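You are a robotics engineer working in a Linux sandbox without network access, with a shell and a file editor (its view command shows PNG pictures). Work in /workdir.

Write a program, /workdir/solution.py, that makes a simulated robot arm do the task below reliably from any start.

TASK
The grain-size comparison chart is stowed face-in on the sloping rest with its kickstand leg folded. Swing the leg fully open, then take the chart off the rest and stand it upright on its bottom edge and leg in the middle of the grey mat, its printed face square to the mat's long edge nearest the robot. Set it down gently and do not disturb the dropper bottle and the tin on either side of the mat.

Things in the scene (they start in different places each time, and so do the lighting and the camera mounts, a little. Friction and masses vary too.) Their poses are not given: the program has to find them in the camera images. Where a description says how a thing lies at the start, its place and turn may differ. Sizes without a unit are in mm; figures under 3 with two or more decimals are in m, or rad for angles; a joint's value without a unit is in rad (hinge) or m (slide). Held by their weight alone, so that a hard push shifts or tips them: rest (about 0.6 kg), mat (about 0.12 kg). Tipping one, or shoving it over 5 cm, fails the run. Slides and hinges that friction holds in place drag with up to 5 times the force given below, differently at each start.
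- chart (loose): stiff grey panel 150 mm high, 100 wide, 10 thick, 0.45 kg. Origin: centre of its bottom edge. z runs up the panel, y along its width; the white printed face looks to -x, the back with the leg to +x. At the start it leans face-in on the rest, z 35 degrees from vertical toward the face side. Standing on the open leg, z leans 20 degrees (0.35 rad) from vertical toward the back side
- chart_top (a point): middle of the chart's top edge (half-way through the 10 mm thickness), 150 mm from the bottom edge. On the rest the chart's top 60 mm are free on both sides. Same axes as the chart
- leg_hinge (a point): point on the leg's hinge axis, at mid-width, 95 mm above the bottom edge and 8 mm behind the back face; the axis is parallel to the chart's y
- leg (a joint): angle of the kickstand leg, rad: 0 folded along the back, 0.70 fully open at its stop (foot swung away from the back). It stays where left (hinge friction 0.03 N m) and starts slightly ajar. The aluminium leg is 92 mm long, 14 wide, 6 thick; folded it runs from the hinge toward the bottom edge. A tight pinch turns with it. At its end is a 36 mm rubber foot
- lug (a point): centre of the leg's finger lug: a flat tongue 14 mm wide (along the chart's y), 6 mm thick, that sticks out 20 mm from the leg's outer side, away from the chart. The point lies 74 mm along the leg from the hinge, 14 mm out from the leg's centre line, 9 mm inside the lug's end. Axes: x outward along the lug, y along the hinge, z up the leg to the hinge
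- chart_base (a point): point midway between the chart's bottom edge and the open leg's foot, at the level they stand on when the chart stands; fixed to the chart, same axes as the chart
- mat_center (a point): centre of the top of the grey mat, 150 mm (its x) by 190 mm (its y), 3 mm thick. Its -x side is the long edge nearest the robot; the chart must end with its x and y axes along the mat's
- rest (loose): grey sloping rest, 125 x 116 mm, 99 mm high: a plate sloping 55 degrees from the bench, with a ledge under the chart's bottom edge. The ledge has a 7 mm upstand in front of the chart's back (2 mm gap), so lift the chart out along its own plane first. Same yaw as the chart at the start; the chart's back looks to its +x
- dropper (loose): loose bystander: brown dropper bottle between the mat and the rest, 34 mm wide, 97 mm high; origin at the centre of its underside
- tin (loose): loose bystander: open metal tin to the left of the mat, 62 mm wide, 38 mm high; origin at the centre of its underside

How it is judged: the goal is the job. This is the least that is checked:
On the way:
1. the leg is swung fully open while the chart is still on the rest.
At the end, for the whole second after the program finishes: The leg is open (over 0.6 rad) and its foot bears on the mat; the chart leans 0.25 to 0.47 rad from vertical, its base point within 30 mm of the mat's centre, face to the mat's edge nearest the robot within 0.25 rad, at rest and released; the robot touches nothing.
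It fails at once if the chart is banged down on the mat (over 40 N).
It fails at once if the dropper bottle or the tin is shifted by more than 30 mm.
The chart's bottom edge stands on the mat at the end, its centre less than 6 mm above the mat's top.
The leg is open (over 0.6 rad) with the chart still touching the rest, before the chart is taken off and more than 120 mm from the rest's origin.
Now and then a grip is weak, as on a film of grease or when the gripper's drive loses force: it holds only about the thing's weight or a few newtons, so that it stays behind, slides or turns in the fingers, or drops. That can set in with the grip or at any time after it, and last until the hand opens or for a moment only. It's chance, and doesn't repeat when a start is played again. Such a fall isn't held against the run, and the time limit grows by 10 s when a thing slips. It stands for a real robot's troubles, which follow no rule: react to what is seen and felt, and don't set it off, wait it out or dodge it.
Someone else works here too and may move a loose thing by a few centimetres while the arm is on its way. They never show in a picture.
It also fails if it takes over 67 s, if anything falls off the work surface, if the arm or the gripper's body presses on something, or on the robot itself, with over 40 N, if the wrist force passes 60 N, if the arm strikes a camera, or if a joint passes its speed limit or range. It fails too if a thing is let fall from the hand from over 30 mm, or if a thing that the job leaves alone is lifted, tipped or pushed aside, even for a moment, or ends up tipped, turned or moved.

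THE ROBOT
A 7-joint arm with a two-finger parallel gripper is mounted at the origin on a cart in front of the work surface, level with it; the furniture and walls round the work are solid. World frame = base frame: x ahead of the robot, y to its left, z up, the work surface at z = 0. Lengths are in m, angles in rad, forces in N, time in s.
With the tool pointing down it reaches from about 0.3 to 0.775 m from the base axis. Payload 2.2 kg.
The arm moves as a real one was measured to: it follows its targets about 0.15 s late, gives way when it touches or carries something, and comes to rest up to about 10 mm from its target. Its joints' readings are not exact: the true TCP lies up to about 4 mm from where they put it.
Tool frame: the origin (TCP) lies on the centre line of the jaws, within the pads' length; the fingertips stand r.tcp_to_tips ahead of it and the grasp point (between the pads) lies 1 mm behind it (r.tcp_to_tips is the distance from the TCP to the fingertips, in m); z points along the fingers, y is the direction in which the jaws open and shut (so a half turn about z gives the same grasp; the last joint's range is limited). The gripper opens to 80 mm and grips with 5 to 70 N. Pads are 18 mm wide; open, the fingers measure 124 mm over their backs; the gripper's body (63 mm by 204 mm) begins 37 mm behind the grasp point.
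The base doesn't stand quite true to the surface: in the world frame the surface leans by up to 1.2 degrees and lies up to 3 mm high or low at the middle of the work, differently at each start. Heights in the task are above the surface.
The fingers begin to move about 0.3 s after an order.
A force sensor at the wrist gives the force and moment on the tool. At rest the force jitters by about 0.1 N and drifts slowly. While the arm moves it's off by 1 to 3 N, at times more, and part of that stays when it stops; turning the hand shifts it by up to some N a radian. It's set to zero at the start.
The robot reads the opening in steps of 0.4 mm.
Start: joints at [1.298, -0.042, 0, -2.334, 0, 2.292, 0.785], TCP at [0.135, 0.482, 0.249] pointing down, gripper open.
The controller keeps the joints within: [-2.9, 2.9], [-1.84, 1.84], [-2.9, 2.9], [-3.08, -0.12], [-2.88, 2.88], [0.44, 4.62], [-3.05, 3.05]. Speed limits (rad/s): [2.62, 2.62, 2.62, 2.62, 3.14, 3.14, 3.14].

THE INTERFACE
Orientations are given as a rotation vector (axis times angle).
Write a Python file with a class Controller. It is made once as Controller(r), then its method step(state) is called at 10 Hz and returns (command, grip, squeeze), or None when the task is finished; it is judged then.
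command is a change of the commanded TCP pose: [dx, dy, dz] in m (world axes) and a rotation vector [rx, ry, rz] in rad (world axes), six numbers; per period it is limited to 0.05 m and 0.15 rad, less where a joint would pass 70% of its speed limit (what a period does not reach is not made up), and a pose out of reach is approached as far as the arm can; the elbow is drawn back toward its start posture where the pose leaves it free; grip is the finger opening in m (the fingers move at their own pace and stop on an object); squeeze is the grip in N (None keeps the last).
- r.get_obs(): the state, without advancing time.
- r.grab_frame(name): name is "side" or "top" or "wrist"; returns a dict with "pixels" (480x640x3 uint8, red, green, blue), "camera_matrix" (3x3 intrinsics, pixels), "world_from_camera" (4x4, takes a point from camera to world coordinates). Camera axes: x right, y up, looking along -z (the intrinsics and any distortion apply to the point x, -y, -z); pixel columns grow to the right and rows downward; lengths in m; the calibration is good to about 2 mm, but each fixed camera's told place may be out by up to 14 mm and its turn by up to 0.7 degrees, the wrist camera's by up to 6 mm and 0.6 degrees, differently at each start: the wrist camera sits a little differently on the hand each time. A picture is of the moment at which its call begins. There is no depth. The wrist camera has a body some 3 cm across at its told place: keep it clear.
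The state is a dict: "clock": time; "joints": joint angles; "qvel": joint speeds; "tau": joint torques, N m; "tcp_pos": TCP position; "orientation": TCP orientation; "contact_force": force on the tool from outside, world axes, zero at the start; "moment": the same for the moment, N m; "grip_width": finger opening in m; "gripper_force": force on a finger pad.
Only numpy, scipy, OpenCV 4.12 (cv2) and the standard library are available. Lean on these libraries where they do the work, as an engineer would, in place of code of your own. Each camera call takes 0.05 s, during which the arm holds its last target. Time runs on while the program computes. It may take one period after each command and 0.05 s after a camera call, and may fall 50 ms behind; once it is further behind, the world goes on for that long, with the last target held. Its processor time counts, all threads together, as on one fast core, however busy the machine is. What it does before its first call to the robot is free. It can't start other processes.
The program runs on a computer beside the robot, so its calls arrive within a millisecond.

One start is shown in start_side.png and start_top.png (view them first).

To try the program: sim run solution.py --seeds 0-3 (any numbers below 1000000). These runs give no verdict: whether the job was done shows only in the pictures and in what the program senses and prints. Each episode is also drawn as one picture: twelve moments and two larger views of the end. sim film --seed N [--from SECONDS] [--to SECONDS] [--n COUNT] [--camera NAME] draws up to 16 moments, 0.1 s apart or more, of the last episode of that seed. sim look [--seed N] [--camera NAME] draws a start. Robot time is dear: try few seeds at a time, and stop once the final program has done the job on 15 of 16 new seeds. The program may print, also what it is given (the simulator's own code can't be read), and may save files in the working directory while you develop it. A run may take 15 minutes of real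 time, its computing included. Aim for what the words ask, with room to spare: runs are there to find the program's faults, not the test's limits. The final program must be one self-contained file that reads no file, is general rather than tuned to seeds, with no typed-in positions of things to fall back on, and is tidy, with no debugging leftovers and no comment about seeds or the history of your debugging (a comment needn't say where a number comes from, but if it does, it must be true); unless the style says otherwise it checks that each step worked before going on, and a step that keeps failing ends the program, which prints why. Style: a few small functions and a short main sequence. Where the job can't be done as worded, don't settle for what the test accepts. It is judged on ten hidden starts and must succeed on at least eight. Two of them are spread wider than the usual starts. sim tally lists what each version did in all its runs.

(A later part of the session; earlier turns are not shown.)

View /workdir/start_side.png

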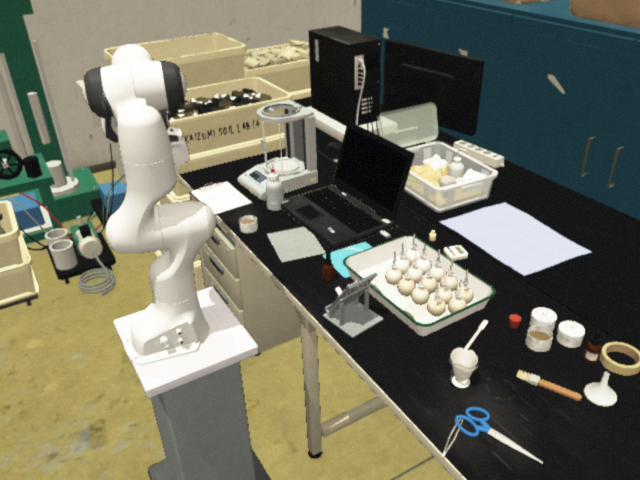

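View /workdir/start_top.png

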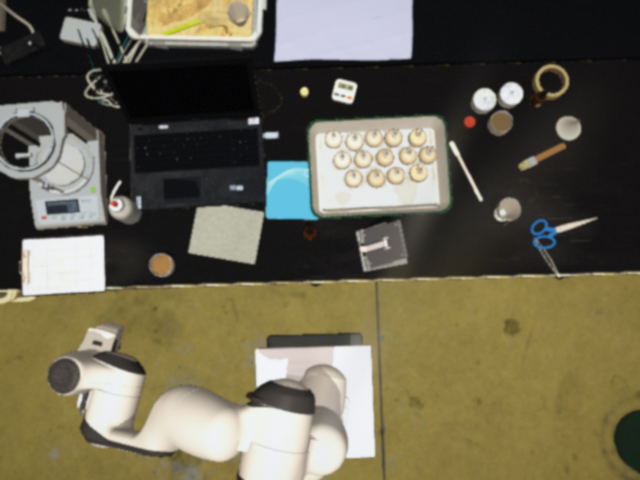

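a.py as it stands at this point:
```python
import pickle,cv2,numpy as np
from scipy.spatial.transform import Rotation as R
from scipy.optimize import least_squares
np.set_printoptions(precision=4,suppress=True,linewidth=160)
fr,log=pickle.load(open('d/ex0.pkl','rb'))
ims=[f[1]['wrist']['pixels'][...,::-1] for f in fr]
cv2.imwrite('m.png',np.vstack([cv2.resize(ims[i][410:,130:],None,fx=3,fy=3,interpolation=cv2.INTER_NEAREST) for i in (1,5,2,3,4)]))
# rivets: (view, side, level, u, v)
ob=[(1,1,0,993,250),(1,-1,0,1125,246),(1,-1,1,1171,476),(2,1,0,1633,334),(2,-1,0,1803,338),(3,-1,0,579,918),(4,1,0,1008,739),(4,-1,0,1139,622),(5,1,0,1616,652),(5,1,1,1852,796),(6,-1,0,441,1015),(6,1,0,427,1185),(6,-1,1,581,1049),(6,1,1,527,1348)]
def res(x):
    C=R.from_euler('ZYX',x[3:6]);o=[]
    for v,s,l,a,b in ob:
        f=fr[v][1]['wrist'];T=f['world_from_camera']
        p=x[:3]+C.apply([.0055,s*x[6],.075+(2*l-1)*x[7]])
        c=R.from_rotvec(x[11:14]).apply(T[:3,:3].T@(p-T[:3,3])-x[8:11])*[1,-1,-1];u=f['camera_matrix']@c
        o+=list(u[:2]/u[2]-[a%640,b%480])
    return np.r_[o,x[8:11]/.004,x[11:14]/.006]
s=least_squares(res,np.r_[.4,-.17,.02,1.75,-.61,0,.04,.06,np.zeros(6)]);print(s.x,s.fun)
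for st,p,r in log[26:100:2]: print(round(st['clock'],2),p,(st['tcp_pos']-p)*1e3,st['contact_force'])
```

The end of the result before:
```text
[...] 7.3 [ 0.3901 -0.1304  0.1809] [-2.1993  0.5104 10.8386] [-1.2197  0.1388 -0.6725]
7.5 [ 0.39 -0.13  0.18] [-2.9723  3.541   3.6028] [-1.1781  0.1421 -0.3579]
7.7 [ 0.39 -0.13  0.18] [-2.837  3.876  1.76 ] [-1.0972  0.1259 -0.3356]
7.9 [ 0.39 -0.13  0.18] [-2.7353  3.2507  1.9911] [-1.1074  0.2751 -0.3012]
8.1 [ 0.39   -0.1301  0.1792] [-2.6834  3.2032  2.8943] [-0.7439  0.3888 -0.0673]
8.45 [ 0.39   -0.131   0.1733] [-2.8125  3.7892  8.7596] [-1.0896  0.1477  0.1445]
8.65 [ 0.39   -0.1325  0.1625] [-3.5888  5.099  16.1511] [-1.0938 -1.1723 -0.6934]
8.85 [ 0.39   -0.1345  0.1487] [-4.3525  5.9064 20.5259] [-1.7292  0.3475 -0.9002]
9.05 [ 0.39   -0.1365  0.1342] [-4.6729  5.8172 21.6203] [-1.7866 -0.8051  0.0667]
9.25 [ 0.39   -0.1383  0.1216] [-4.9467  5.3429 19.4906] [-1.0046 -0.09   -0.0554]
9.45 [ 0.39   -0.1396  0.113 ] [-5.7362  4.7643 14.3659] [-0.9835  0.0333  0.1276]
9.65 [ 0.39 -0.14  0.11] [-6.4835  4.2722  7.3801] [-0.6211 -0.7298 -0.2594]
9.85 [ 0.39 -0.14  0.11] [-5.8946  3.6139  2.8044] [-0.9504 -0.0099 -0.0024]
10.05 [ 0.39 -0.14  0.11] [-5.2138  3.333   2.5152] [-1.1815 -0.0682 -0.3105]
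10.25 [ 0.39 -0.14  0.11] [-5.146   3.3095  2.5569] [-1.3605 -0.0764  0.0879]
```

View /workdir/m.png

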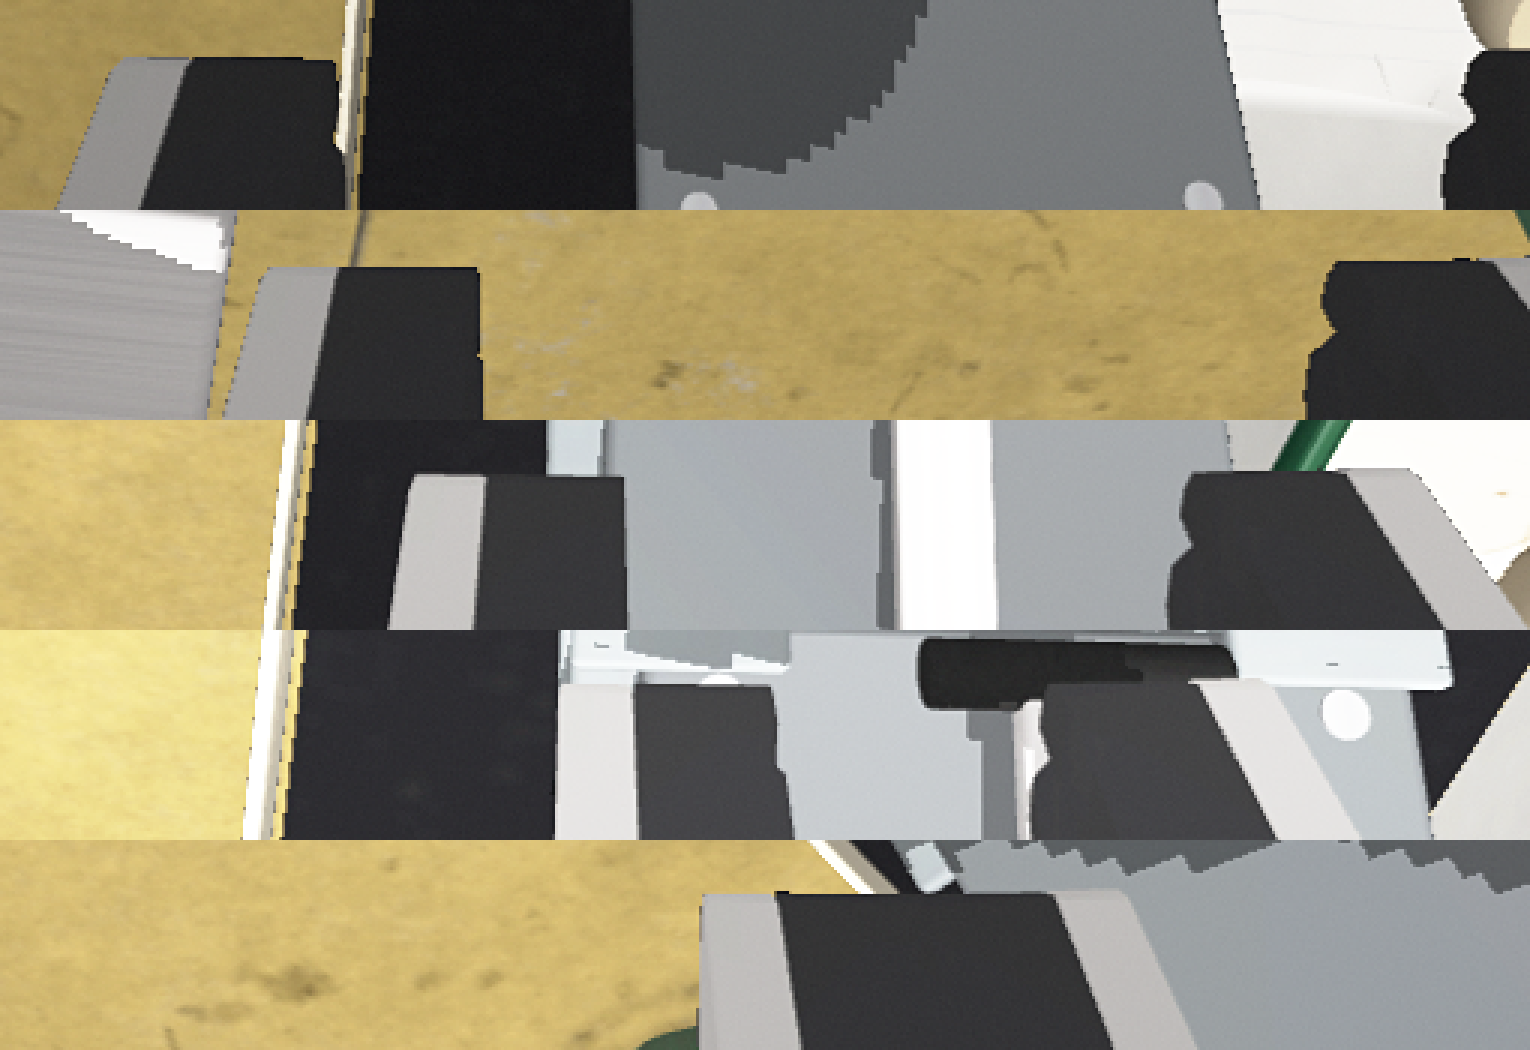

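```bash
cd /workdir; cat > vis.py <<'E'
"""Open the chart's kickstand leg on its rest, then stand the chart in the middle of the mat.

A thing's placement is the vector (x, y, z, yaw, lean, roll, leg angle); a pose is a 4x4 matrix.
The top camera finds things roughly; outline models fitted to wrist pictures locate them exactly.
"""
from itertools import product

import cv2
import numpy as np
from scipy.ndimage import map_coordinates
from scipy.optimize import differential_evolution, least_squares
from scipy.spatial.transform import Rotation

cv2.setNumThreads(1)

YAW, LEAN, ROLL, LEG = 3, 4, 5, 6
REST_LEAN, STAND_LEAN, LEG_OPEN = -0.611, 0.35, 0.70
LEDGE_HEIGHT, MAT_HEIGHT = 0.028, 0.003
HINGE = np.array([0.013, 0, 0.095])  # in the chart's frame
LUG = np.array([0.014, 0, -0.074])  # in the leg's frame, from the hinge


# ---------------------------------------------------------------- geometry

def pose(position=(0, 0, 0), yaw=0.0, lean=0.0, roll=0.0):
    matrix = np.eye(4)
    matrix[:3, :3] = Rotation.from_euler("ZYX", [yaw, lean, roll]).as_matrix()
    matrix[:3, 3] = position
    return matrix


def pose_of(placement):
    return pose(placement[:3], *placement[YAW:LEG])


def placement_of(matrix, leg=0.0):
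    return np.r_[matrix[:3, 3], Rotation.from_matrix(matrix[:3, :3]).as_euler("ZYX"), leg]


def difference(a, b):
    """Shift and rotation vector, in world axes, that lead from pose b to pose a."""
    return np.r_[a[:3, 3] - b[:3, 3], Rotation.from_matrix(a[:3, :3] @ b[:3, :3].T).as_rotvec()]


def shifted(matrix, change):
    result = pose(matrix[:3, 3] + change[:3])
    result[:3, :3] = Rotation.from_rotvec(change[3:]).as_matrix() @ matrix[:3, :3]
    return result


def project(frame, points):
    camera = frame["world_from_camera"]
    rays = (points - camera[:3, 3]) @ (camera[:3, :3] * [1, -1, -1] @ frame["camera_matrix"].T)
    return rays[..., :2] / np.maximum(rays[..., 2:], 1e-3)


# ---------------------------------------------------------------- outline models
# An outline is an array of short strokes: stroke, end, coordinate.

def strokes(start, end, length):
    points = np.linspace(start, end, 2 + int(np.linalg.norm(np.subtract(end, start)) / length))
    return np.stack([points[:-1], points[1:]], 1)


def box_outline(centre, half, eye, length):
    """The edges of a box that part a face seen from the eye from a hidden one."""
    edges = []
    for axis, side_a, side_b in product(range(3), (-1, 1), (-1, 1)):
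        along, a, b = np.roll(np.eye(3), axis, 0) * [[1], [side_a], [side_b]]
        middle = centre + (a + b) * half
        if (a @ (eye - middle)) * (b @ (eye - middle)) < 0:
            edges.append(strokes(middle - along * half, middle + along * half, length))
    return np.concatenate(edges)


def chart_outline(eye, leg):
    """Strokes on the panel (rim, four rivets) and on the leg (bar, lug, foot)."""
    turn = np.linspace(0, 2 * np.pi, 7)
    ring = 0.0028 * np.c_[0 * turn, np.cos(turn), np.sin(turn)]
    rivet = np.stack([ring[:-1], ring[1:]], 1)
    panel = [rivet + (0.0055, y, z) for y, z in product((-0.041, 0.041), (0.010, 0.141))]
    rim = box_outline((0, 0, 0.075), (0.0047, 0.0497, 0.0747), eye, 0.010)
    panel.append(rim[rim[:, 0, 2] > 0.005])
    eye = (eye - HINGE) @ pose(lean=-leg)[:3, :3]
    stand = [box_outline((0, 0, -0.046), (0.003, 0.007, 0.042), eye, 0.006),
             box_outline((0.013, 0, -0.074), (0.010, 0.007, 0.003), eye, 0.005),
             box_outline((0, 0, -0.089), (0.003, 0.018, 0.003), eye, 0.008)]
    return np.concatenate(panel), np.concatenate(stand)


def mat_outline(eye, leg):
    return box_outline((0, 0, -0.0015), (0.075, 0.095, 0.0015), eye, 0.012), np.empty((0, 2, 3))


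def finger_outline(opening):
    """The camera's side of the fingertips: their ends, their backs and the seam behind each pad."""
    lines = [((0, 0.001, 0), (0, 0.0135, 0)), ((0, 0.0093, 0), (0, 0.0093, -0.009)),
             ((0, 0.0143, 0), (0, 0.0143, -0.009))]
    finger = np.concatenate([strokes(*line, 0.001) for line in lines]) + (0.0087, opening / 2, 0.007)
    return np.concatenate([finger, finger * (1, -1, 1)]), np.empty((0, 2, 3))


# ---------------------------------------------------------------- vision

def edge_distances(pixels):
    """For each of twelve edge directions, every pixel's distance to the nearest such edge."""
    level = cv2.GaussianBlur(np.log(pixels.astype(np.float32) + 25), (0, 0), 1.0)
    dx, dy = (1000 * cv2.Sobel(level, cv2.CV_32F, *order) for order in ((1, 0), (0, 1)))
    rows, cols = np.nonzero(cv2.Canny(dx.astype(np.int16), dy.astype(np.int16), 150, 300, L2gradient=True))
    gradient = dx[rows, cols] + 1j * dy[rows, cols]
    gradient = gradient[np.arange(len(rows)), abs(gradient).argmax(1)]
    maps = []
    for direction in np.arange(12) * np.pi / 12:
        alike = abs(np.cos(np.angle(gradient) - direction)) < 0.25
        free = np.ones(pixels.shape[:2], np.uint8)
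        free[rows[alike], cols[alike]] = 0
        maps.append(cv2.distanceTransform(free, cv2.DIST_L2, 3))
    return np.array(maps)


def outline_pixels(frame, body, leg, placements):
    """Where the strokes appear for each of many placements."""
    swing = Rotation.from_euler("y", -placements[:, LEG:]).as_matrix()
    leg = leg.reshape(-1, 3) @ swing.transpose(0, 2, 1) + HINGE
    local = np.concatenate([np.tile(body.reshape(-1, 3), (len(leg), 1, 1)), leg], 1)
    turn = Rotation.from_euler("ZYX", placements[:, YAW:LEG]).as_matrix()
    return project(frame, local @ turn.transpose(0, 2, 1) + placements[:, None, :3])


def fit(frame, outline, guess, span):
    """Best placement within guess +- span, and the share of its visible strokes that lie on edges."""
    maps = edge_distances(frame["pixels"])
    span = np.array(span, float)
    scale = np.diag(span)[span > 0]

    def seen_at(placement):
        return outline(np.linalg.solve(pose_of(placement), frame["world_from_camera"])[:3, 3], placement[LEG])

    def misses(steps, order, outside):
        ends = outline_pixels(frame, *model, guess + np.atleast_2d(steps) @ scale)
        middle, along = (ends[:, ::2] + ends[:, 1::2]) / 2, ends[:, 1::2] - ends[:, ::2]
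        direction = np.rint(np.arctan2(along[..., 1], along[..., 0]) * 12 / np.pi).astype(int) % 12
        return map_coordinates(maps, [direction, middle[..., 1], middle[..., 0]], order=order, cval=outside)

    model = seen_at(guess)
    best = differential_evolution(
        lambda steps: np.sqrt(1 + np.minimum(misses(steps.T, 0, 12), 25)).mean(1), [(-1, 1)] * len(scale),
        strategy="rand1bin", mutation=(0.3, 0.7), recombination=0.9, popsize=16, maxiter=70, tol=0.01,
        vectorized=True, updating="deferred", polish=False).x
    model = seen_at(guess + best @ scale)
    best = least_squares(lambda step: np.r_[misses(step, 1, 3)[0], step], best, loss="cauchy", max_nfev=20).x
    gaps = misses(best, 1, -1)[0]
    return guess + best @ scale, np.sum((gaps >= 0) & (gaps < 2.5)) / max(np.sum(gaps >= 0), 0.6 * len(gaps))


def sketch(frame, at, patches):
    """A small picture of flat patches (centre, two half sides, brightness) at pose `at` on a dark bench."""
    image = np.full((112, 112), 25, np.uint8)
    for centre, a, b, brightness in patches:
        corners = centre + np.array([[1, 1], [1, -1], [-1, -1], [-1, 1]]) @ [a, b]
        pixels = project(frame, corners @ at[:3, :3].T + at[:3, 3]) - project(frame, at[:3, 3]) + 56
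        cv2.fillConvexPoly(image, np.int32(pixels * 16), brightness, cv2.LINE_AA, 4)
    mask = cv2.dilate(np.uint8(image > 25), np.ones((9, 9), np.uint8))
    return cv2.GaussianBlur(image, (0, 0), 1.2), mask


def spot(frame, patches, height, lean, yaws):
    """Rough placement of a grey thing anywhere within reach, by template matching in the top picture."""
    grey = frame["pixels"].min(2)
    square = np.float32([[0.25, -0.6], [0.25, 0.6], [0.75, 0.6], [0.75, -0.6]])
    corners = np.float32(project(frame, np.c_[square, np.full(4, height)]))
    (left, top), (right, bottom) = np.maximum(np.int32([corners.min(0) - 56, corners.max(0) + 56]), 0)
    matches = []
    for yaw in yaws:
        image, mask = sketch(frame, pose((*square.mean(0), height), yaw, lean), patches)
        scores = cv2.matchTemplate(grey[top:bottom, left:right], image, cv2.TM_CCOEFF_NORMED, mask=mask)
        _, score, _, place = cv2.minMaxLoc(np.nan_to_num(scores, posinf=0))
        matches.append((score, yaw, place))
    score, yaw, place = max(matches)
    pixel = np.float32([[place]]) + np.float32([left + 56, top + 56])
    position = cv2.perspectiveTransform(pixel, cv2.getPerspectiveTransform(corners, square))[0, 0]
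    return np.r_[position, height, yaw, lean, 0, 0], score


def spot_chart(frame):
    patches = [((0.005, 0, 0.062), (0, 0.054, 0), (0, 0, 0.098), 100),
               ((0.018, 0, 0.050), (0, 0.007, 0), (0, 0, 0.050), 220)]
    return spot(frame, patches, LEDGE_HEIGHT, REST_LEAN, np.arange(-np.pi, np.pi, 0.15))


def spot_mat(frame):
    return spot(frame, [((0, 0, 0), (0.075, 0, 0), (0, 0.095, 0), 180)], MAT_HEIGHT, 0, np.arange(-1.5, 1.6, 0.1))
E
cat > t.py <<'E'
from vis import *
import pickle,time,glob
np.set_printoptions(precision=4,suppress=True,linewidth=160)
def draw(f,outline,x,k=2):
    m=outline(np.linalg.solve(pose_of(x),f['world_from_camera'])[:3,3],x[LEG])
    e=outline_pixels(f,*m,x[None])[0].reshape(-1,2,2)
    im=cv2.resize(f['pixels'][...,::-1],None,fx=k,fy=k)
    cv2.polylines(im,np.int32(np.clip(((e+.5)*k-.5)*16,-1e6,1e6)),False,(0,0,255),1,cv2.LINE_AA,4);return im
if __name__=='__main__':
  fr,log=pickle.load(open('d/ex0.pkl','rb'))
  for n in sorted(glob.glob('d/start*')):
    f=pickle.load(open(n,'rb'))['top'];t=time.time();print(spot_chart(f),spot_mat(f),time.time()-t)
  for st,F in fr:
    f=F['wrist'];T=shifted(np.eye(4),np.r_[st['tcp_pos'],st['orientation']])
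    g=dict(f,world_from_camera=np.linalg.inv(T)@f['world_from_camera']);t=time.time()
    x,q=fit(g,lambda *a:finger_outline(st['grip_width']),np.zeros(7),[.008]*3+[0]*4);print(st['grip_width'],x,q,time.time()-t)
    if abs(st['grip_width']-.04)<.001: off=x[:3]
  ims=[]
  for i in (0,1,2,4,5,6):
    st,F=fr[i];f=F['wrist'];f['world_from_camera'][:3,3]-=Rotation.from_rotvec(st['orientation']).apply(off)
    for k in range(3):
      t=time.time()
      if i==0:o=mat_outline;x,q=fit(f,o,np.array([.41,.2,.003,.3,0,0,0]),[.06,.06,.01,.3,.02,.02,0])
      else:o=chart_outline;x,q=fit(f,o,np.array([.40,-.18,.028,1.65,-.611,0,.1]),[.06,.06,.01,.3,.03,.03,.15])
      print(i,x,round(q,2),round(time.time()-t,2))
    ims.append(draw(f,o,x,1.5))
  cv2.imwrite('m.png',np.vstack([np.hstack(ims[i:i+2]) for i in range(0,6,2)]))
E
OMP_NUM_THREADS=1 python3 t.py
```

View /workdir/m.png

```text
(array([ 0.3963, -0.2648,  0.028 ,  1.8084, -0.611 ,  0.    ,  0.    ]), 0.7736632823944092) (array([ 0.4273,  0.221 ,  0.003 , -0.2   ,  0.    ,  0.    ,  0.    ]), 0.9661463499069214) 1.2237000465393066
(array([ 0.4332, -0.2082,  0.028 ,  1.5084, -0.611 ,  0.    ,  0.    ]), 0.7346349358558655) (array([0.4547, 0.2127, 0.003 , 0.3   , 0.    , 0.    , 0.    ]), 0.9876624345779419) 1.1809098720550537
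0.080136 [-0.0067  0.001   0.0008  0.      0.      0.      0.    ] 0.9090909090909091 0.08438706398010254
0.080136 [-0.0049  0.0017 -0.0013  0.      0.      0.      0.    ] 0.8585858585858586 0.0725259780883789
0.040068 [-0.0028  0.0027 -0.0035  0.      0.      0.      0.    ] 0.9848484848484849 0.08473086357116699
0.020034 [-0.0029  0.0027 -0.0034  0.      0.      0.      0.    ] 0.8787878787878788 0.07242250442504883
0.000378 [-0.0027  0.0026 -0.0036  0.      0.      0.      0.    ] 0.9393939393939394 0.07847285270690918
0.060102 [-0.0028  0.0026 -0.0036  0.      0.      0.      0.    ] 0.9795918367346939 0.0745842456817627
0.060102 [-0.0028  0.0027 -0.0035  0.      0.      0.      0.    ] 0.7959183673469388 0.08719778060913086
0 [0.4438 0.2108 0.0066 0.3116 0.0022 0.0106 0.    ] 1.0 0.13
0 [0.4438 0.2108 0.0065 0.3115 0.003  0.0096 0.    ] 1.0 0.12
0 [0.4438 0.2108 0.0066 0.3118 0.0009 0.0117 0.    ] 1.0 0.12
1 [ 0.4289 -0.2024  0.0259  1.7184 -0.6042  0.0043  0.119 ] 0.86 0.2
1 [ 0.4288 -0.2023  0.0261  1.7159 -0.6112  0.008   0.1224] 0.85 0.18
1 [ 0.4282 -0.2012  0.0276  1.7103 -0.6247  0.0143  0.1117] 0.84 0.19
2 [ 0.4306 -0.2037  0.0256  1.7238 -0.6355  0.0074  0.1114] 0.82 0.17
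2 [ 0.4307 -0.2048  0.0242  1.7373 -0.6294  0.0058  0.153 ] 0.83 0.17
2 [ 0.4306 -0.2043  0.0254  1.7303 -0.6245  0.0057  0.1345] 0.81 0.16
4 [ 0.4283 -0.2018  0.0255  1.7143 -0.6257  0.0121  0.1173] 0.75 0.18
4 [ 0.4284 -0.2021  0.025   1.7173 -0.6235  0.0076  0.1191] 0.75 0.2
4 [ 0.4288 -0.2006  0.0276  1.7298 -0.6218  0.0023  0.113 ] 0.75 0.18
5 [ 0.4285 -0.2004  0.0273  1.7181 -0.6251  0.0126  0.1463] 0.72 0.2
5 [ 0.4281 -0.199   0.0283  1.7102 -0.6401  0.0186  0.1285] 0.75 0.21
5 [ 0.429  -0.1997  0.028   1.7345 -0.6293 -0.0016  0.1358] 0.7 0.2
6 [ 0.4291 -0.1977  0.0283  1.7377 -0.6367 -0.0099  0.1358] 0.79 0.24
6 [ 0.4292 -0.1975  0.0285  1.7389 -0.6385 -0.0121  0.1339] 0.78 0.23
6 [ 0.4288 -0.1976  0.0278  1.7329 -0.6371 -0.005   0.1379] 0.8 0.21
```

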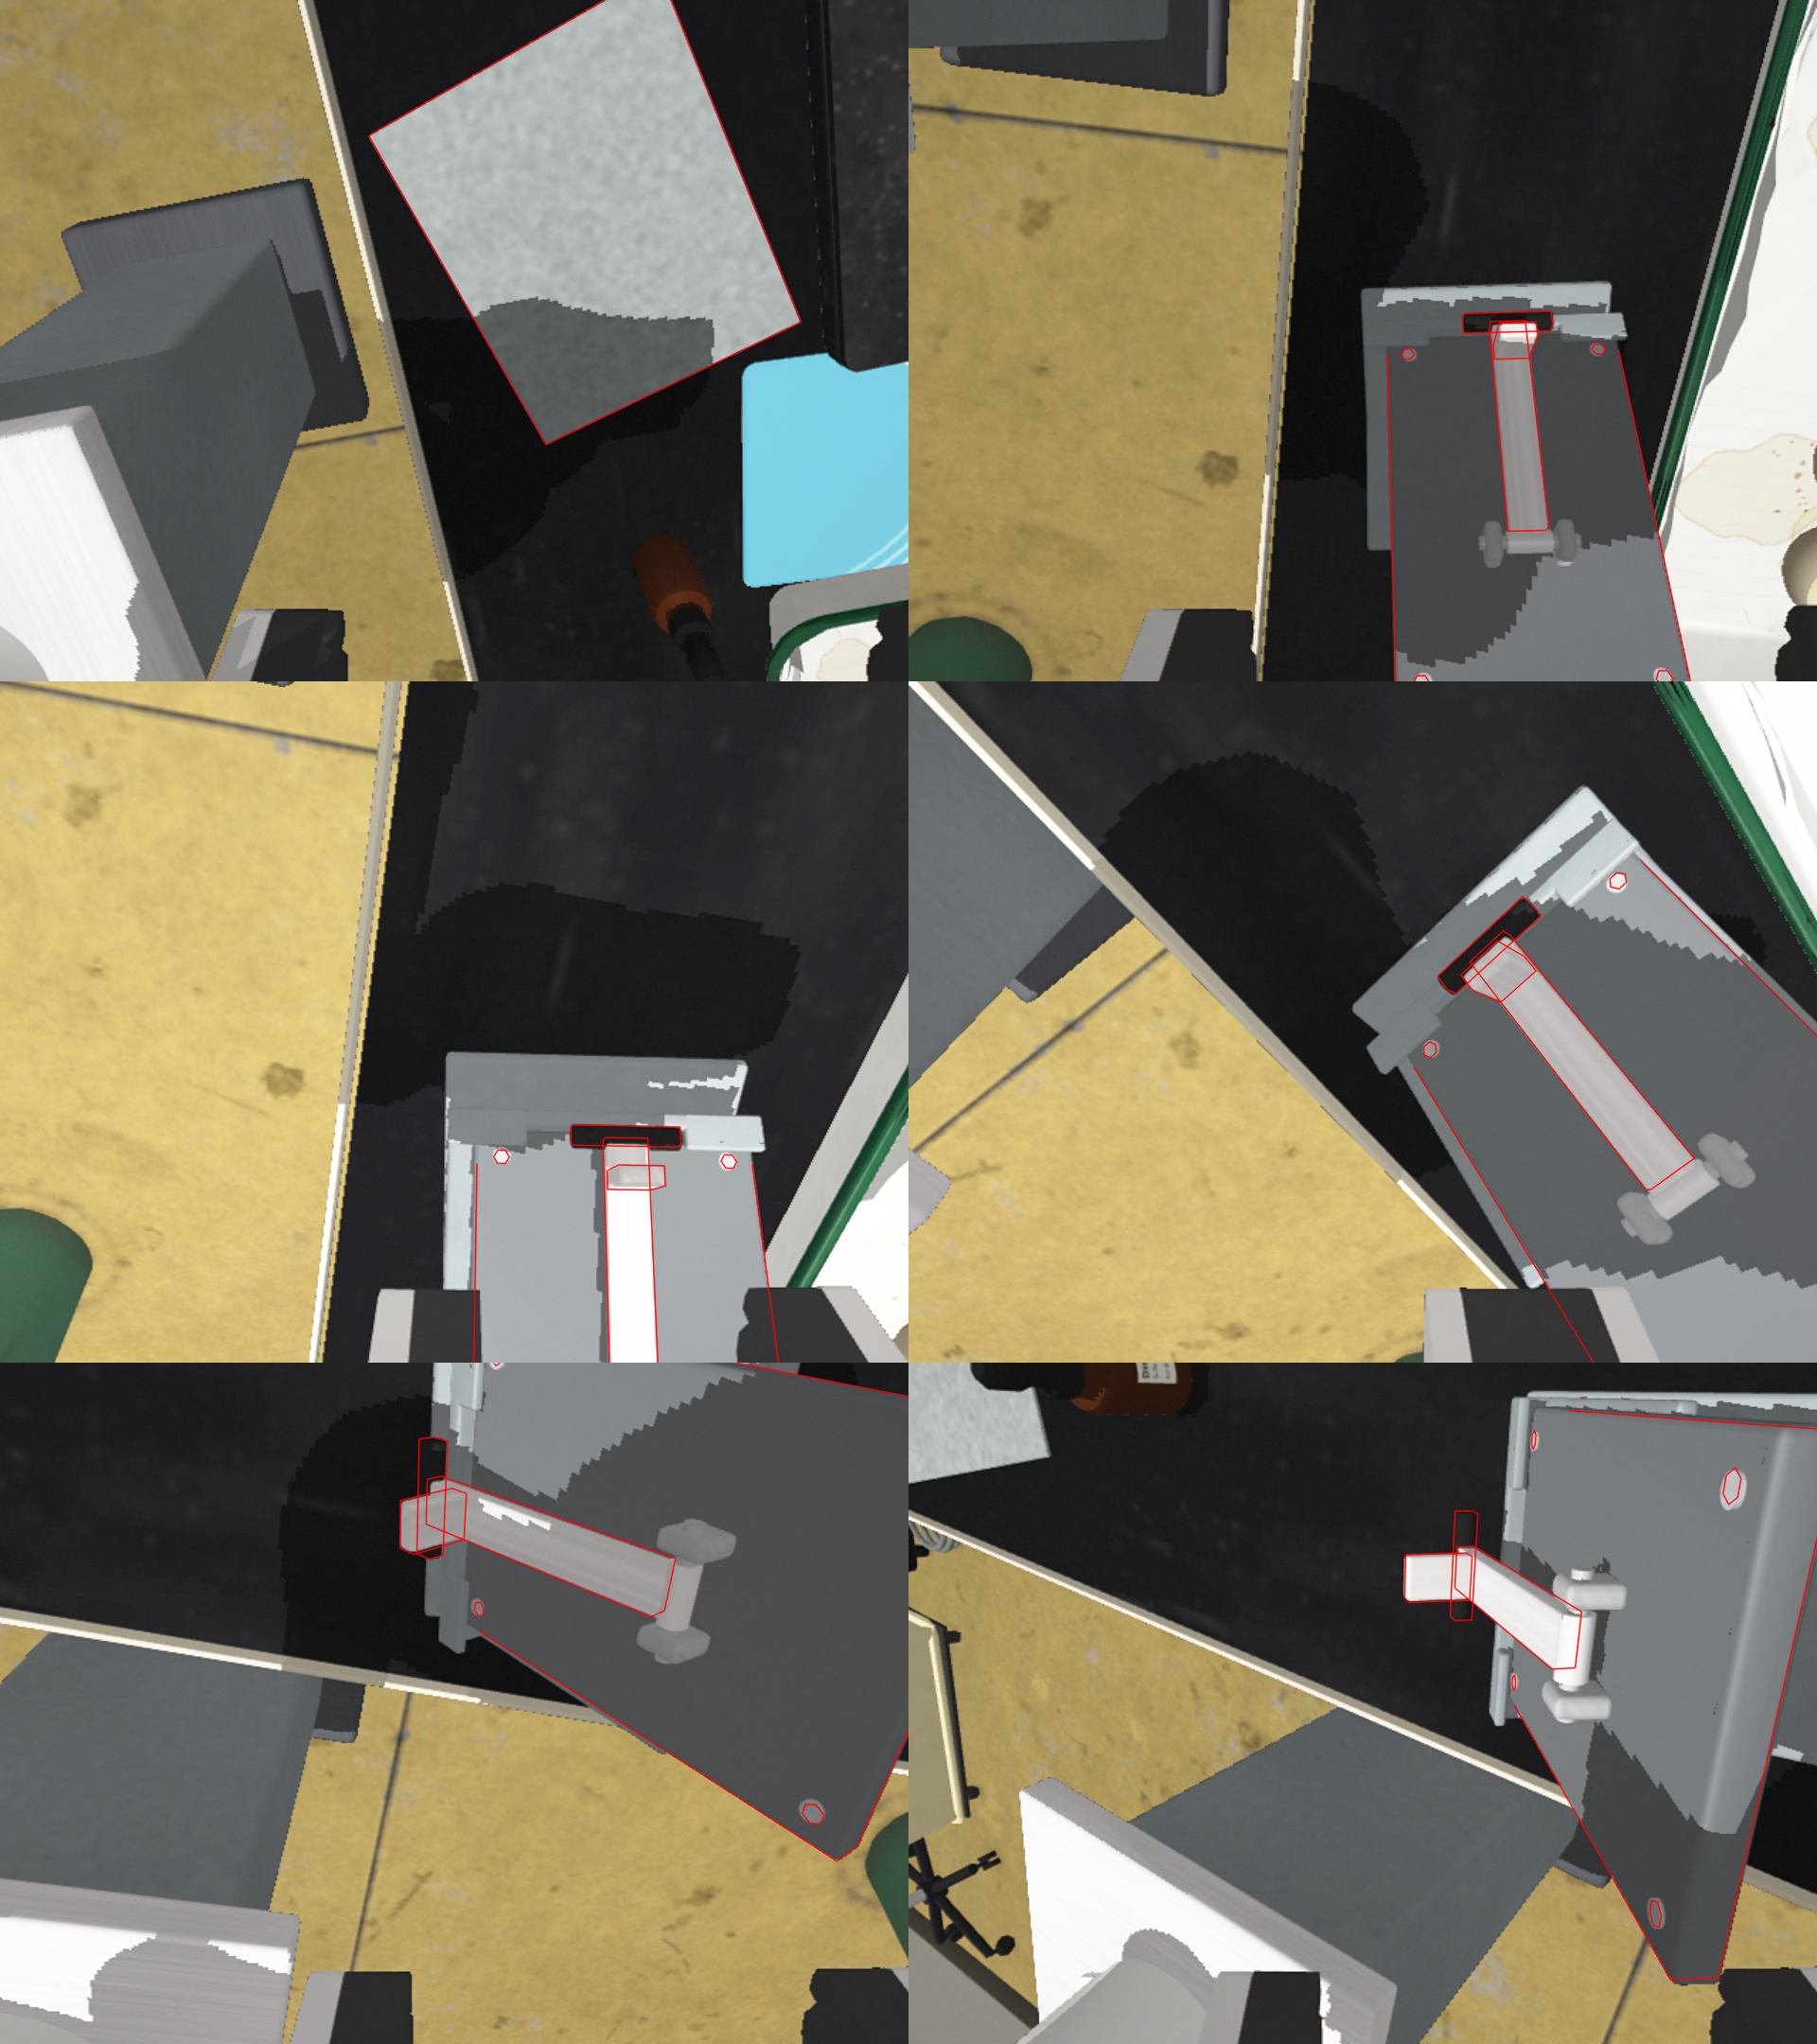

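```bash
cd /workdir; python3 - <<'E'
s=open('vis.py').read()
s=s.replace("ring = 0.0028","ring = 0.0034")
a=s.index("def spot(");s=s[:a]+'''def spot(frame, patches, height, lean, yaws):
    """Rough placement of a grey thing anywhere within reach, by template matching in the top picture."""
    grey = frame["pixels"].min(2)
    bench = np.float32([[0.3, -0.55], [0.3, 0.55], [0.7, 0.55], [0.7, -0.55]])
    corners = np.float32(project(frame, np.c_[bench, np.full(4, height)]))
    (left, top), (right, bottom) = np.maximum(np.int32([corners.min(0) - 56, corners.max(0) + 56]), 0)
    matches = []
    for yaw in yaws:
        image, mask = sketch(frame, pose((*bench.mean(0), height), yaw, lean), patches)
        scores = cv2.matchTemplate(grey[top:bottom, left:right], image, cv2.TM_CCOEFF_NORMED, mask=mask)
        _, score, _, place = cv2.minMaxLoc(np.nan_to_num(scores, posinf=0))
        matches.append((score, yaw, place))
    score, yaw, place = max(matches)
    require(score > 0.5, "the top camera does not show both the mat and the chart on its rest")
    pixel = np.float32([[place]]) + np.float32([left + 56, top + 56])
    position = cv2.perspectiveTransform(pixel, cv2.getPerspectiveTransform(corners, bench))[0, 0]
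    return np.r_[position, height, yaw, lean, 0, 0]


def spot_chart(frame):
    rest = np.array([(-0.036, 0, -0.024), (0.0625, 0, 0), (0, 0.055, 0)]) @ pose(lean=REST_LEAN)[:3, :3]
    panel = (0.005, 0, 0.075), (0, 0.05, 0), (0, 0, 0.075)
    leg = (0.02, 0, 0.05), (0, 0.007, 0), (0, 0, 0.05)
    return spot(frame, [(*rest, 110), (*panel, 95), (*leg, 220)], LEDGE_HEIGHT, REST_LEAN,
                np.arange(-np.pi, np.pi, 0.15))


def spot_mat(frame):
    patch = (0, 0, 0), (0.075, 0, 0), (0, 0.095, 0), 180
    return spot(frame, [patch], MAT_HEIGHT, 0, np.arange(-1.5, 1.6, 0.15))
'''
s=s.replace('''

# ---------------------------------------------------------------- geometry
''','''BASE = np.array([0.0365, 0, 0.0125])  # in the chart's frame, midway between bottom edge and foot
CARRY_HEIGHT = 0.13  # of the bottom edge: clears the rest and the dropper bottle
JAWS_OPEN = 0.05
BUMP = 8.0  # change of wrist force that ends an approach


class Failure(Exception):
    pass


def require(condition, why):
    if not condition:
        raise Failure(why)


# ---------------------------------------------------------------- geometry
''')
s+='''

# ---------------------------------------------------------------- the arm
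# Everything that takes time is a generator that yields once per control period.

class Arm:
    def __init__(self, robot):
        self.robot, self.state = robot, robot.get_obs()
        self.goal = self.sent = self.tcp
        self.past_goals = [self.goal] * 3
        self.trim = np.zeros(6)
        self.jaws = JAWS_OPEN, 20
        self.camera_error = np.zeros(3)

    @property
    def tcp(self):
        return shifted(np.eye(4), np.r_[self.state["tcp_pos"], self.state["orientation"]])

    @property
    def force(self):
        return np.array(self.state["contact_force"])

    def command(self):
        self.past_goals = self.past_goals[1:] + [self.goal]
        previous, self.sent = self.sent, shifted(self.goal, self.trim)
        return difference(self.sent, previous), *self.jaws

    def track(self, goal):
        """One period toward the goal, trimming away the error that the arm's lag does not explain."""
        error = np.mean([difference(past, self.tcp) for past in self.past_goals[:2]], 0)
        if np.linalg.norm(difference(goal, self.past_goals[0]) * np.repeat([1, 0.2], 3)) < 0.03:
            limit = np.repeat([0.02, 0.06], 3)
            self.trim = np.clip(self.trim + 0.25 * error, -limit, limit)
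        self.goal = goal
        yield

    def follow(self, path, seconds, stop=None):
        """Run smoothly along path(0..1) and settle. False if stop(change of force) ended it."""
        before = self.force
        shares = (1 - np.cos(np.linspace(0, np.pi, 3 + int(10 * seconds))[1:])) / 2
        for period, share in enumerate(np.r_[shares, np.ones(8)]):
            yield from self.track(path(share))
            if stop and stop(self.force - before):
                self.goal = self.past_goals[0]
                return False
            if period > len(shares) and np.linalg.norm(difference(self.goal, self.tcp)[:3]) < 0.002:
                break
        return True

    def move(self, target, speed=0.3, stop=None):
        start, change = self.goal, difference(target, self.goal)
        distance, angle = np.linalg.norm(change.reshape(2, 3), axis=1)
        seconds = max(distance / speed, 2 * np.sqrt(distance), angle / 0.85)
        return (yield from self.follow(lambda share: shifted(start, share * change), seconds, stop))

    def set_jaws(self, opening, squeeze=20):
        """Move the fingers until they stop, and return their opening."""
        self.jaws, widths = (opening, squeeze), []
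        while len(widths) < 6 or (np.ptp(widths[-3:]) > 0.0006 and len(widths) < 25):
            yield
            widths.append(self.state["grip_width"])
        return widths[-1]

    def see(self, outline, guess, span, reference=np.eye(4)):
        """Placement of an outline in the reference frame by the wrist camera, or None if it is not there."""
        frame = self.robot.grab_frame("wrist")
        camera = pose(-self.tcp[:3, :3] @ self.camera_error) @ frame["world_from_camera"]
        frame = dict(frame, world_from_camera=np.linalg.solve(reference, camera))
        for _ in range(3):
            placement, share = fit(frame, outline, guess, span)
            if share > 0.55:
                return placement
        return None


def bumped(change):
    return np.linalg.norm(change) > BUMP


# ---------------------------------------------------------------- the job

TOP_GRIP = pose((0, 0, 0.125), roll=0.12) @ pose(yaw=-np.pi / 2, roll=np.pi)  # the slant spares the last joint
TOP_VIEW = pose((0.03, 0, 0.075)) @ TOP_GRIP
LUG_GRIP = pose(LUG, lean=np.pi / 4, roll=np.pi)  # steep enough to keep the camera above the dropper bottle


def calibrate_camera(arm):
    """Correct the wrist camera's told place by where it sees the fingertips."""
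    outline = finger_outline(arm.state["grip_width"])
    error = arm.see(lambda *_: outline, np.zeros(7), [0.009] * 3 + [0] * 4, arm.tcp)
    require(error is not None, "the wrist camera does not show the fingertips")
    arm.camera_error = error[:3]


def back_view(chart, distance):
    """Hand pose that shows the whole back of the chart from the given distance."""
    middle = (pose_of(chart) @ (0, 0, 0.08, 1))[:3]
    return pose(middle, chart[YAW], 0.55) @ pose((-0.04, -0.019, distance - 0.11), lean=-0.38, roll=np.pi)


def locate_chart(arm, chart, leg_span=0.4):
    guess = np.r_[chart[:LEG], LEG_OPEN / 2]
    return arm.see(chart_outline, guess, [0.06, 0.06, 0.01, 0.3, 0.03, 0.03, leg_span])


def find_chart(arm, chart):
    """Look at the chart from afar, then from close by until it is where it was expected."""
    for distance in (0.32, 0.23, 0.23, 0.23):
        yield from arm.move(back_view(chart, distance))
        expected, chart = chart, locate_chart(arm, chart)
        require(chart is not None, "the wrist camera does not show the chart")
        if distance < 0.3 and np.linalg.norm(chart[:3] - expected[:3]) < 0.015:
            break
    return chart


def inspect_chart(arm, chart):
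    """Look down the chart from above its top edge, which shows the leg's angle best."""
    for _ in range(3):
        yield from arm.move(pose_of(chart) @ TOP_VIEW)
        expected, chart = chart, locate_chart(arm, chart)
        if chart is None:
            chart = yield from find_chart(arm, expected)
        elif np.linalg.norm(chart[:3] - expected[:3]) < 0.015:
            break
    return chart


def open_leg(arm, chart):
    """Pinch the lug and turn with it about the hinge, a little past the stop."""
    def hand(angle):
        return pose_of(chart) @ pose(HINGE, lean=-angle) @ LUG_GRIP

    sweep = LEG_OPEN + 0.04 - chart[LEG]
    yield from arm.move(hand(chart[LEG]) @ pose((0.008, 0, -0.03)), 0.15, bumped)
    if (yield from arm.move(hand(chart[LEG]), 0.05, bumped)):
        if 0.011 < (yield from arm.set_jaws(0, 20)) < 0.017:
            yield from arm.follow(lambda share: hand(chart[LEG] + share * sweep), 0.5 + 2.5 * sweep, bumped)
        yield from arm.set_jaws(JAWS_OPEN)
    away = pose_of(chart)[:3, :3] @ (0.05, 0, 0.11)
    yield from arm.move(pose(away) @ arm.goal)


def chart_in_hand(arm):
    """The chart's placement relative to a perfect grip, or None if it is not in the hand."""
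    if not 0.007 < arm.state["grip_width"] < 0.014:
        return None
    return arm.see(chart_outline, np.r_[0, 0, -0.01, 0, 0, 0, LEG_OPEN], [0.004, 0.04, 0.02, 0.02, 0.03, 0.3, 0.1],
                   arm.tcp @ np.linalg.inv(TOP_GRIP))


def pick_up(arm, chart):
    """Grip the top edge and lift along the chart's plane. True if the chart came along."""
    grip, above = (pose_of(chart) @ pose((0, 0, rise)) @ TOP_GRIP for rise in (0, 0.05))
    if (yield from arm.move(above, 0.1, bumped)) and (yield from arm.move(grip, 0.06, bumped)):
        if 0.007 < (yield from arm.set_jaws(0, 70)) < 0.014:
            yield from arm.move(pose_of(chart) @ pose((0, 0, 0.02)) @ TOP_GRIP, 0.03)
            held = chart_in_hand(arm)
            if held is not None and held[2] > -0.008:
                return True
            yield from arm.move(grip, 0.02, bumped)
        yield from arm.set_jaws(JAWS_OPEN)
    yield from arm.move(above, 0.1)
    return False


def standing(mat, height):
    """The chart's pose with its base over the mat's centre, leaning so that the bottom edge lands first."""
    return pose(mat[:3] + (0, 0, height), mat[YAW], STAND_LEAN - 0.02) @ pose(-BASE)


def locate_mat(arm, mat):
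    return arm.see(mat_outline, mat, [0.07, 0.07, 0.01, 0.3, 0.02, 0.02, 0])


def set_down(arm, chart, mat):
    """Carry the chart over the bottle and lower it until the mat takes its weight."""
    grip = TOP_GRIP
    yield from arm.move(pose((*chart[:2], CARRY_HEIGHT), chart[YAW]) @ grip)
    for height in (CARRY_HEIGHT, 0.025):
        yield from arm.move(standing(mat, height) @ grip)
        held, seen = chart_in_hand(arm), locate_mat(arm, mat)
        require(held is not None, "the chart fell out of the hand")
        mat = mat if seen is None else seen
        grip = np.linalg.solve(pose_of(held), TOP_GRIP)
    yield from arm.move(standing(mat, 0.01) @ grip, 0.05)
    landed = not (yield from arm.move(standing(mat, -0.02) @ grip, 0.01, lambda change: change[2] > 4.5))
    require(landed, "the chart does not meet the mat")
    chart = placement_of(arm.tcp @ np.linalg.inv(grip), LEG_OPEN)
    yield from arm.set_jaws(JAWS_OPEN)
    yield from arm.move(pose_of(chart) @ pose((0, 0, 0.05)) @ TOP_GRIP, 0.1)
    return chart, mat


def stands_right(chart, mat):
    base = placement_of(np.linalg.solve(pose_of(mat), pose_of(chart) @ pose(BASE)))
    return np.linalg.norm(base[:3]) < 0.018 and abs(base[YAW]) < 0.12 and abs(base[LEAN] - STAND_LEAN) < 0.08


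def job(arm):
    top = arm.robot.grab_frame("top")
    chart, mat = spot_chart(top), spot_mat(top)
    yield from arm.move(back_view(chart, 0.32))
    calibrate_camera(arm)
    for _ in range(6):
        if chart[LEG] < LEG_OPEN - 0.04:
            chart = yield from find_chart(arm, chart)
            yield from open_leg(arm, chart)
        elif (yield from pick_up(arm, chart)):
            chart, mat = yield from set_down(arm, chart, mat)
        chart = yield from inspect_chart(arm, chart)
        if stands_right(chart, mat):
            print("Done: the chart stands on the mat.")
            return
    raise Failure("too many attempts")


class Controller:
    def __init__(self, r):
        self.arm = Arm(r)
        self.job = job(self.arm)

    def step(self, state):
        self.arm.state = state
        try:
            next(self.job)
        except StopIteration:
            return None
        except Failure as why:
            print("Stopped:", why)
            return None
        return self.arm.command()
'''
open('solution.py','w').write(s)
E
cat > hook.py <<'E'

# ---- development logging
import pickle,time,os,sys
np.set_printoptions(precision=3,suppress=True,linewidth=170)
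LOG={'st':[],'fit':[]};A=[]
_fit=fit
def fit(frame,outline,guess,span,*a,**k):
    x,q=_fit(frame,outline,guess,span,*a,**k)
    m=outline(np.linalg.solve(pose_of(x),frame['world_from_camera'])[:3,3],x[LEG])
    LOG['fit'].append(dict(t=A[0].state['clock'],f=frame,n=outline.__name__,g=guess,s=span,x=x,q=q,e=outline_pixels(frame,*m,x[None])[0]))
    print('%5.1f fit %s'%(A[0].state['clock'],outline.__name__[:5]),np.round(x[:3]*1e3,1),x[3:],'q %.2f'%q);return x,q
_spot=spot
def spot(f,*a):
    x=_spot(f,*a);LOG.setdefault('top',f);print('spot',x[[0,1,3]]);return x
_follow=Arm.follow
def follow(s,*a,**k):
    ok=yield from _follow(s,*a,**k)
    if not ok: print('%5.1f stopped'%s.state['clock'],s.force,s.state['tcp_pos'])
    return ok
Arm.follow=follow
_C=Controller
class Controller(_C):
    def step(s,st):
        A[:]=[s.arm];c=None
        try: c=_C.step(s,st)
        finally:
            g=s.job;n=[]
            while g is not None: n.append(g.__name__);g=g.gi_yieldfrom
            LOG['st'].append((st,s.arm.goal,s.arm.trim,'/'.join(n[1:3]),s.arm.jaws))
            if c is None:
                k='%05d'%(time.time()*1000%1e5);print('log',k);pickle.dump(LOG,open('d/r%s.pkl'%k,'wb'))
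        return c
E
cat > go <<'E'
#!/bin/bash
cd /workdir; cat solution.py hook.py > dev.py; sim run dev.py --seeds $1 | tee -a runs.txt
E
chmod +x go
cat > show.py <<'E'
import sys,pickle,cv2,numpy as np
from solution import *
np.set_printoptions(precision=1,suppress=True,linewidth=190,floatmode='fixed',sign=' ')
L=pickle.load(open('d/r%s.pkl'%sys.argv[1],'rb'))
if len(sys.argv)>2:
  for st,g,tr,n,j in L['st']:
    if float(sys.argv[2])<=st['clock']<=float(sys.argv[3]):
        d=difference(g,shifted(np.eye(4),np.r_[st['tcp_pos'],st['orientation']]))*1e3
        print('%.1f'%st['clock'],n[:14],st['tcp_pos']*1e3,'e',d.round().astype(int),'tr',(tr[:3]*1e3).round().astype(int),'F',st['contact_force'],'w %.1f g %.0f'%(st['grip_width']*1e3,st['gripper_force']))
ims=[]
for f in L['fit']:
    im=f['f']['pixels'][...,::-1].copy();cv2.polylines(im,np.int32(np.clip(f['e'].reshape(-1,2,2)*16,-1e6,1e6)),False,(0,0,255),1,cv2.LINE_AA,4)
    cv2.putText(im,'%.1f q%.2f'%(f['t'],f['q']),(5,25),0,.8,(0,255,0),2);ims.append(im)
ims=ims[-16:];ims+=[ims[0]*0]*(-len(ims)%4)
cv2.imwrite('m.png',cv2.resize(np.vstack([np.hstack(ims[i:i+4]) for i in range(0,len(ims),4)]),None,fx=.75,fy=.75,interpolation=cv2.INTER_AREA))
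E
./go 0
```

```text
seed 0: ran (37.85 s, 2.4 s of it while the program computed)
  peaks (forces smoothed over 0.04 s; joint_speed as a share of its limit): {'wrist_N': 7.95, 'joint_speed': 0.59}
  printed:
    spot [ 0.43  -0.208  1.658]
    spot [0.455 0.213 0.3  ]
      4.0 fit <lamb [-2.5  2.6 -4. ] [0. 0. 0. 0.] q 0.98
      4.5 fit chart [ 427.2 -202.5   27.1] [ 1.704 -0.631  0.021  0.127] q 0.94
      6.3 fit chart [ 428.5 -201.8   29. ] [ 1.724 -0.632  0.004  0.125] q 0.82
     17.9 fit chart [ 426.1 -198.1   27.7] [ 1.698 -0.63   0.001  0.711] q 0.76
     23.6 fit chart [ 0.4 -2.2  2.2] [ 0.009 -0.005 -0.003  0.694] q 0.67
     28.0 fit chart [ 1.3 -2.3  4.1] [ 0.005 -0.003  0.008  0.686] q 0.66
     28.0 fit mat_o [447.2 213.4   7. ] [ 0.316 -0.016 -0.001  0.   ] q 0.90
     29.9 fit chart [ 0.2 -0.5  1. ] [-0.002 -0.006  0.001  0.711] q 0.62
     29.9 fit mat_o [445.9 216.    5.2] [ 0.307 -0.011 -0.016  0.   ] q 0.67
     32.9 stopped [ 1.196 -4.753 -1.712] [0.448 0.217 0.124]
     36.3 fit chart [409.2 204.2   7. ] [0.315 0.333 0.015 0.705] q 0.75
    Done: the chart stands on the mat.
    log 45077
seed 0 drawn, picture: /workdir/pics/film_4_0.png
1 run
```

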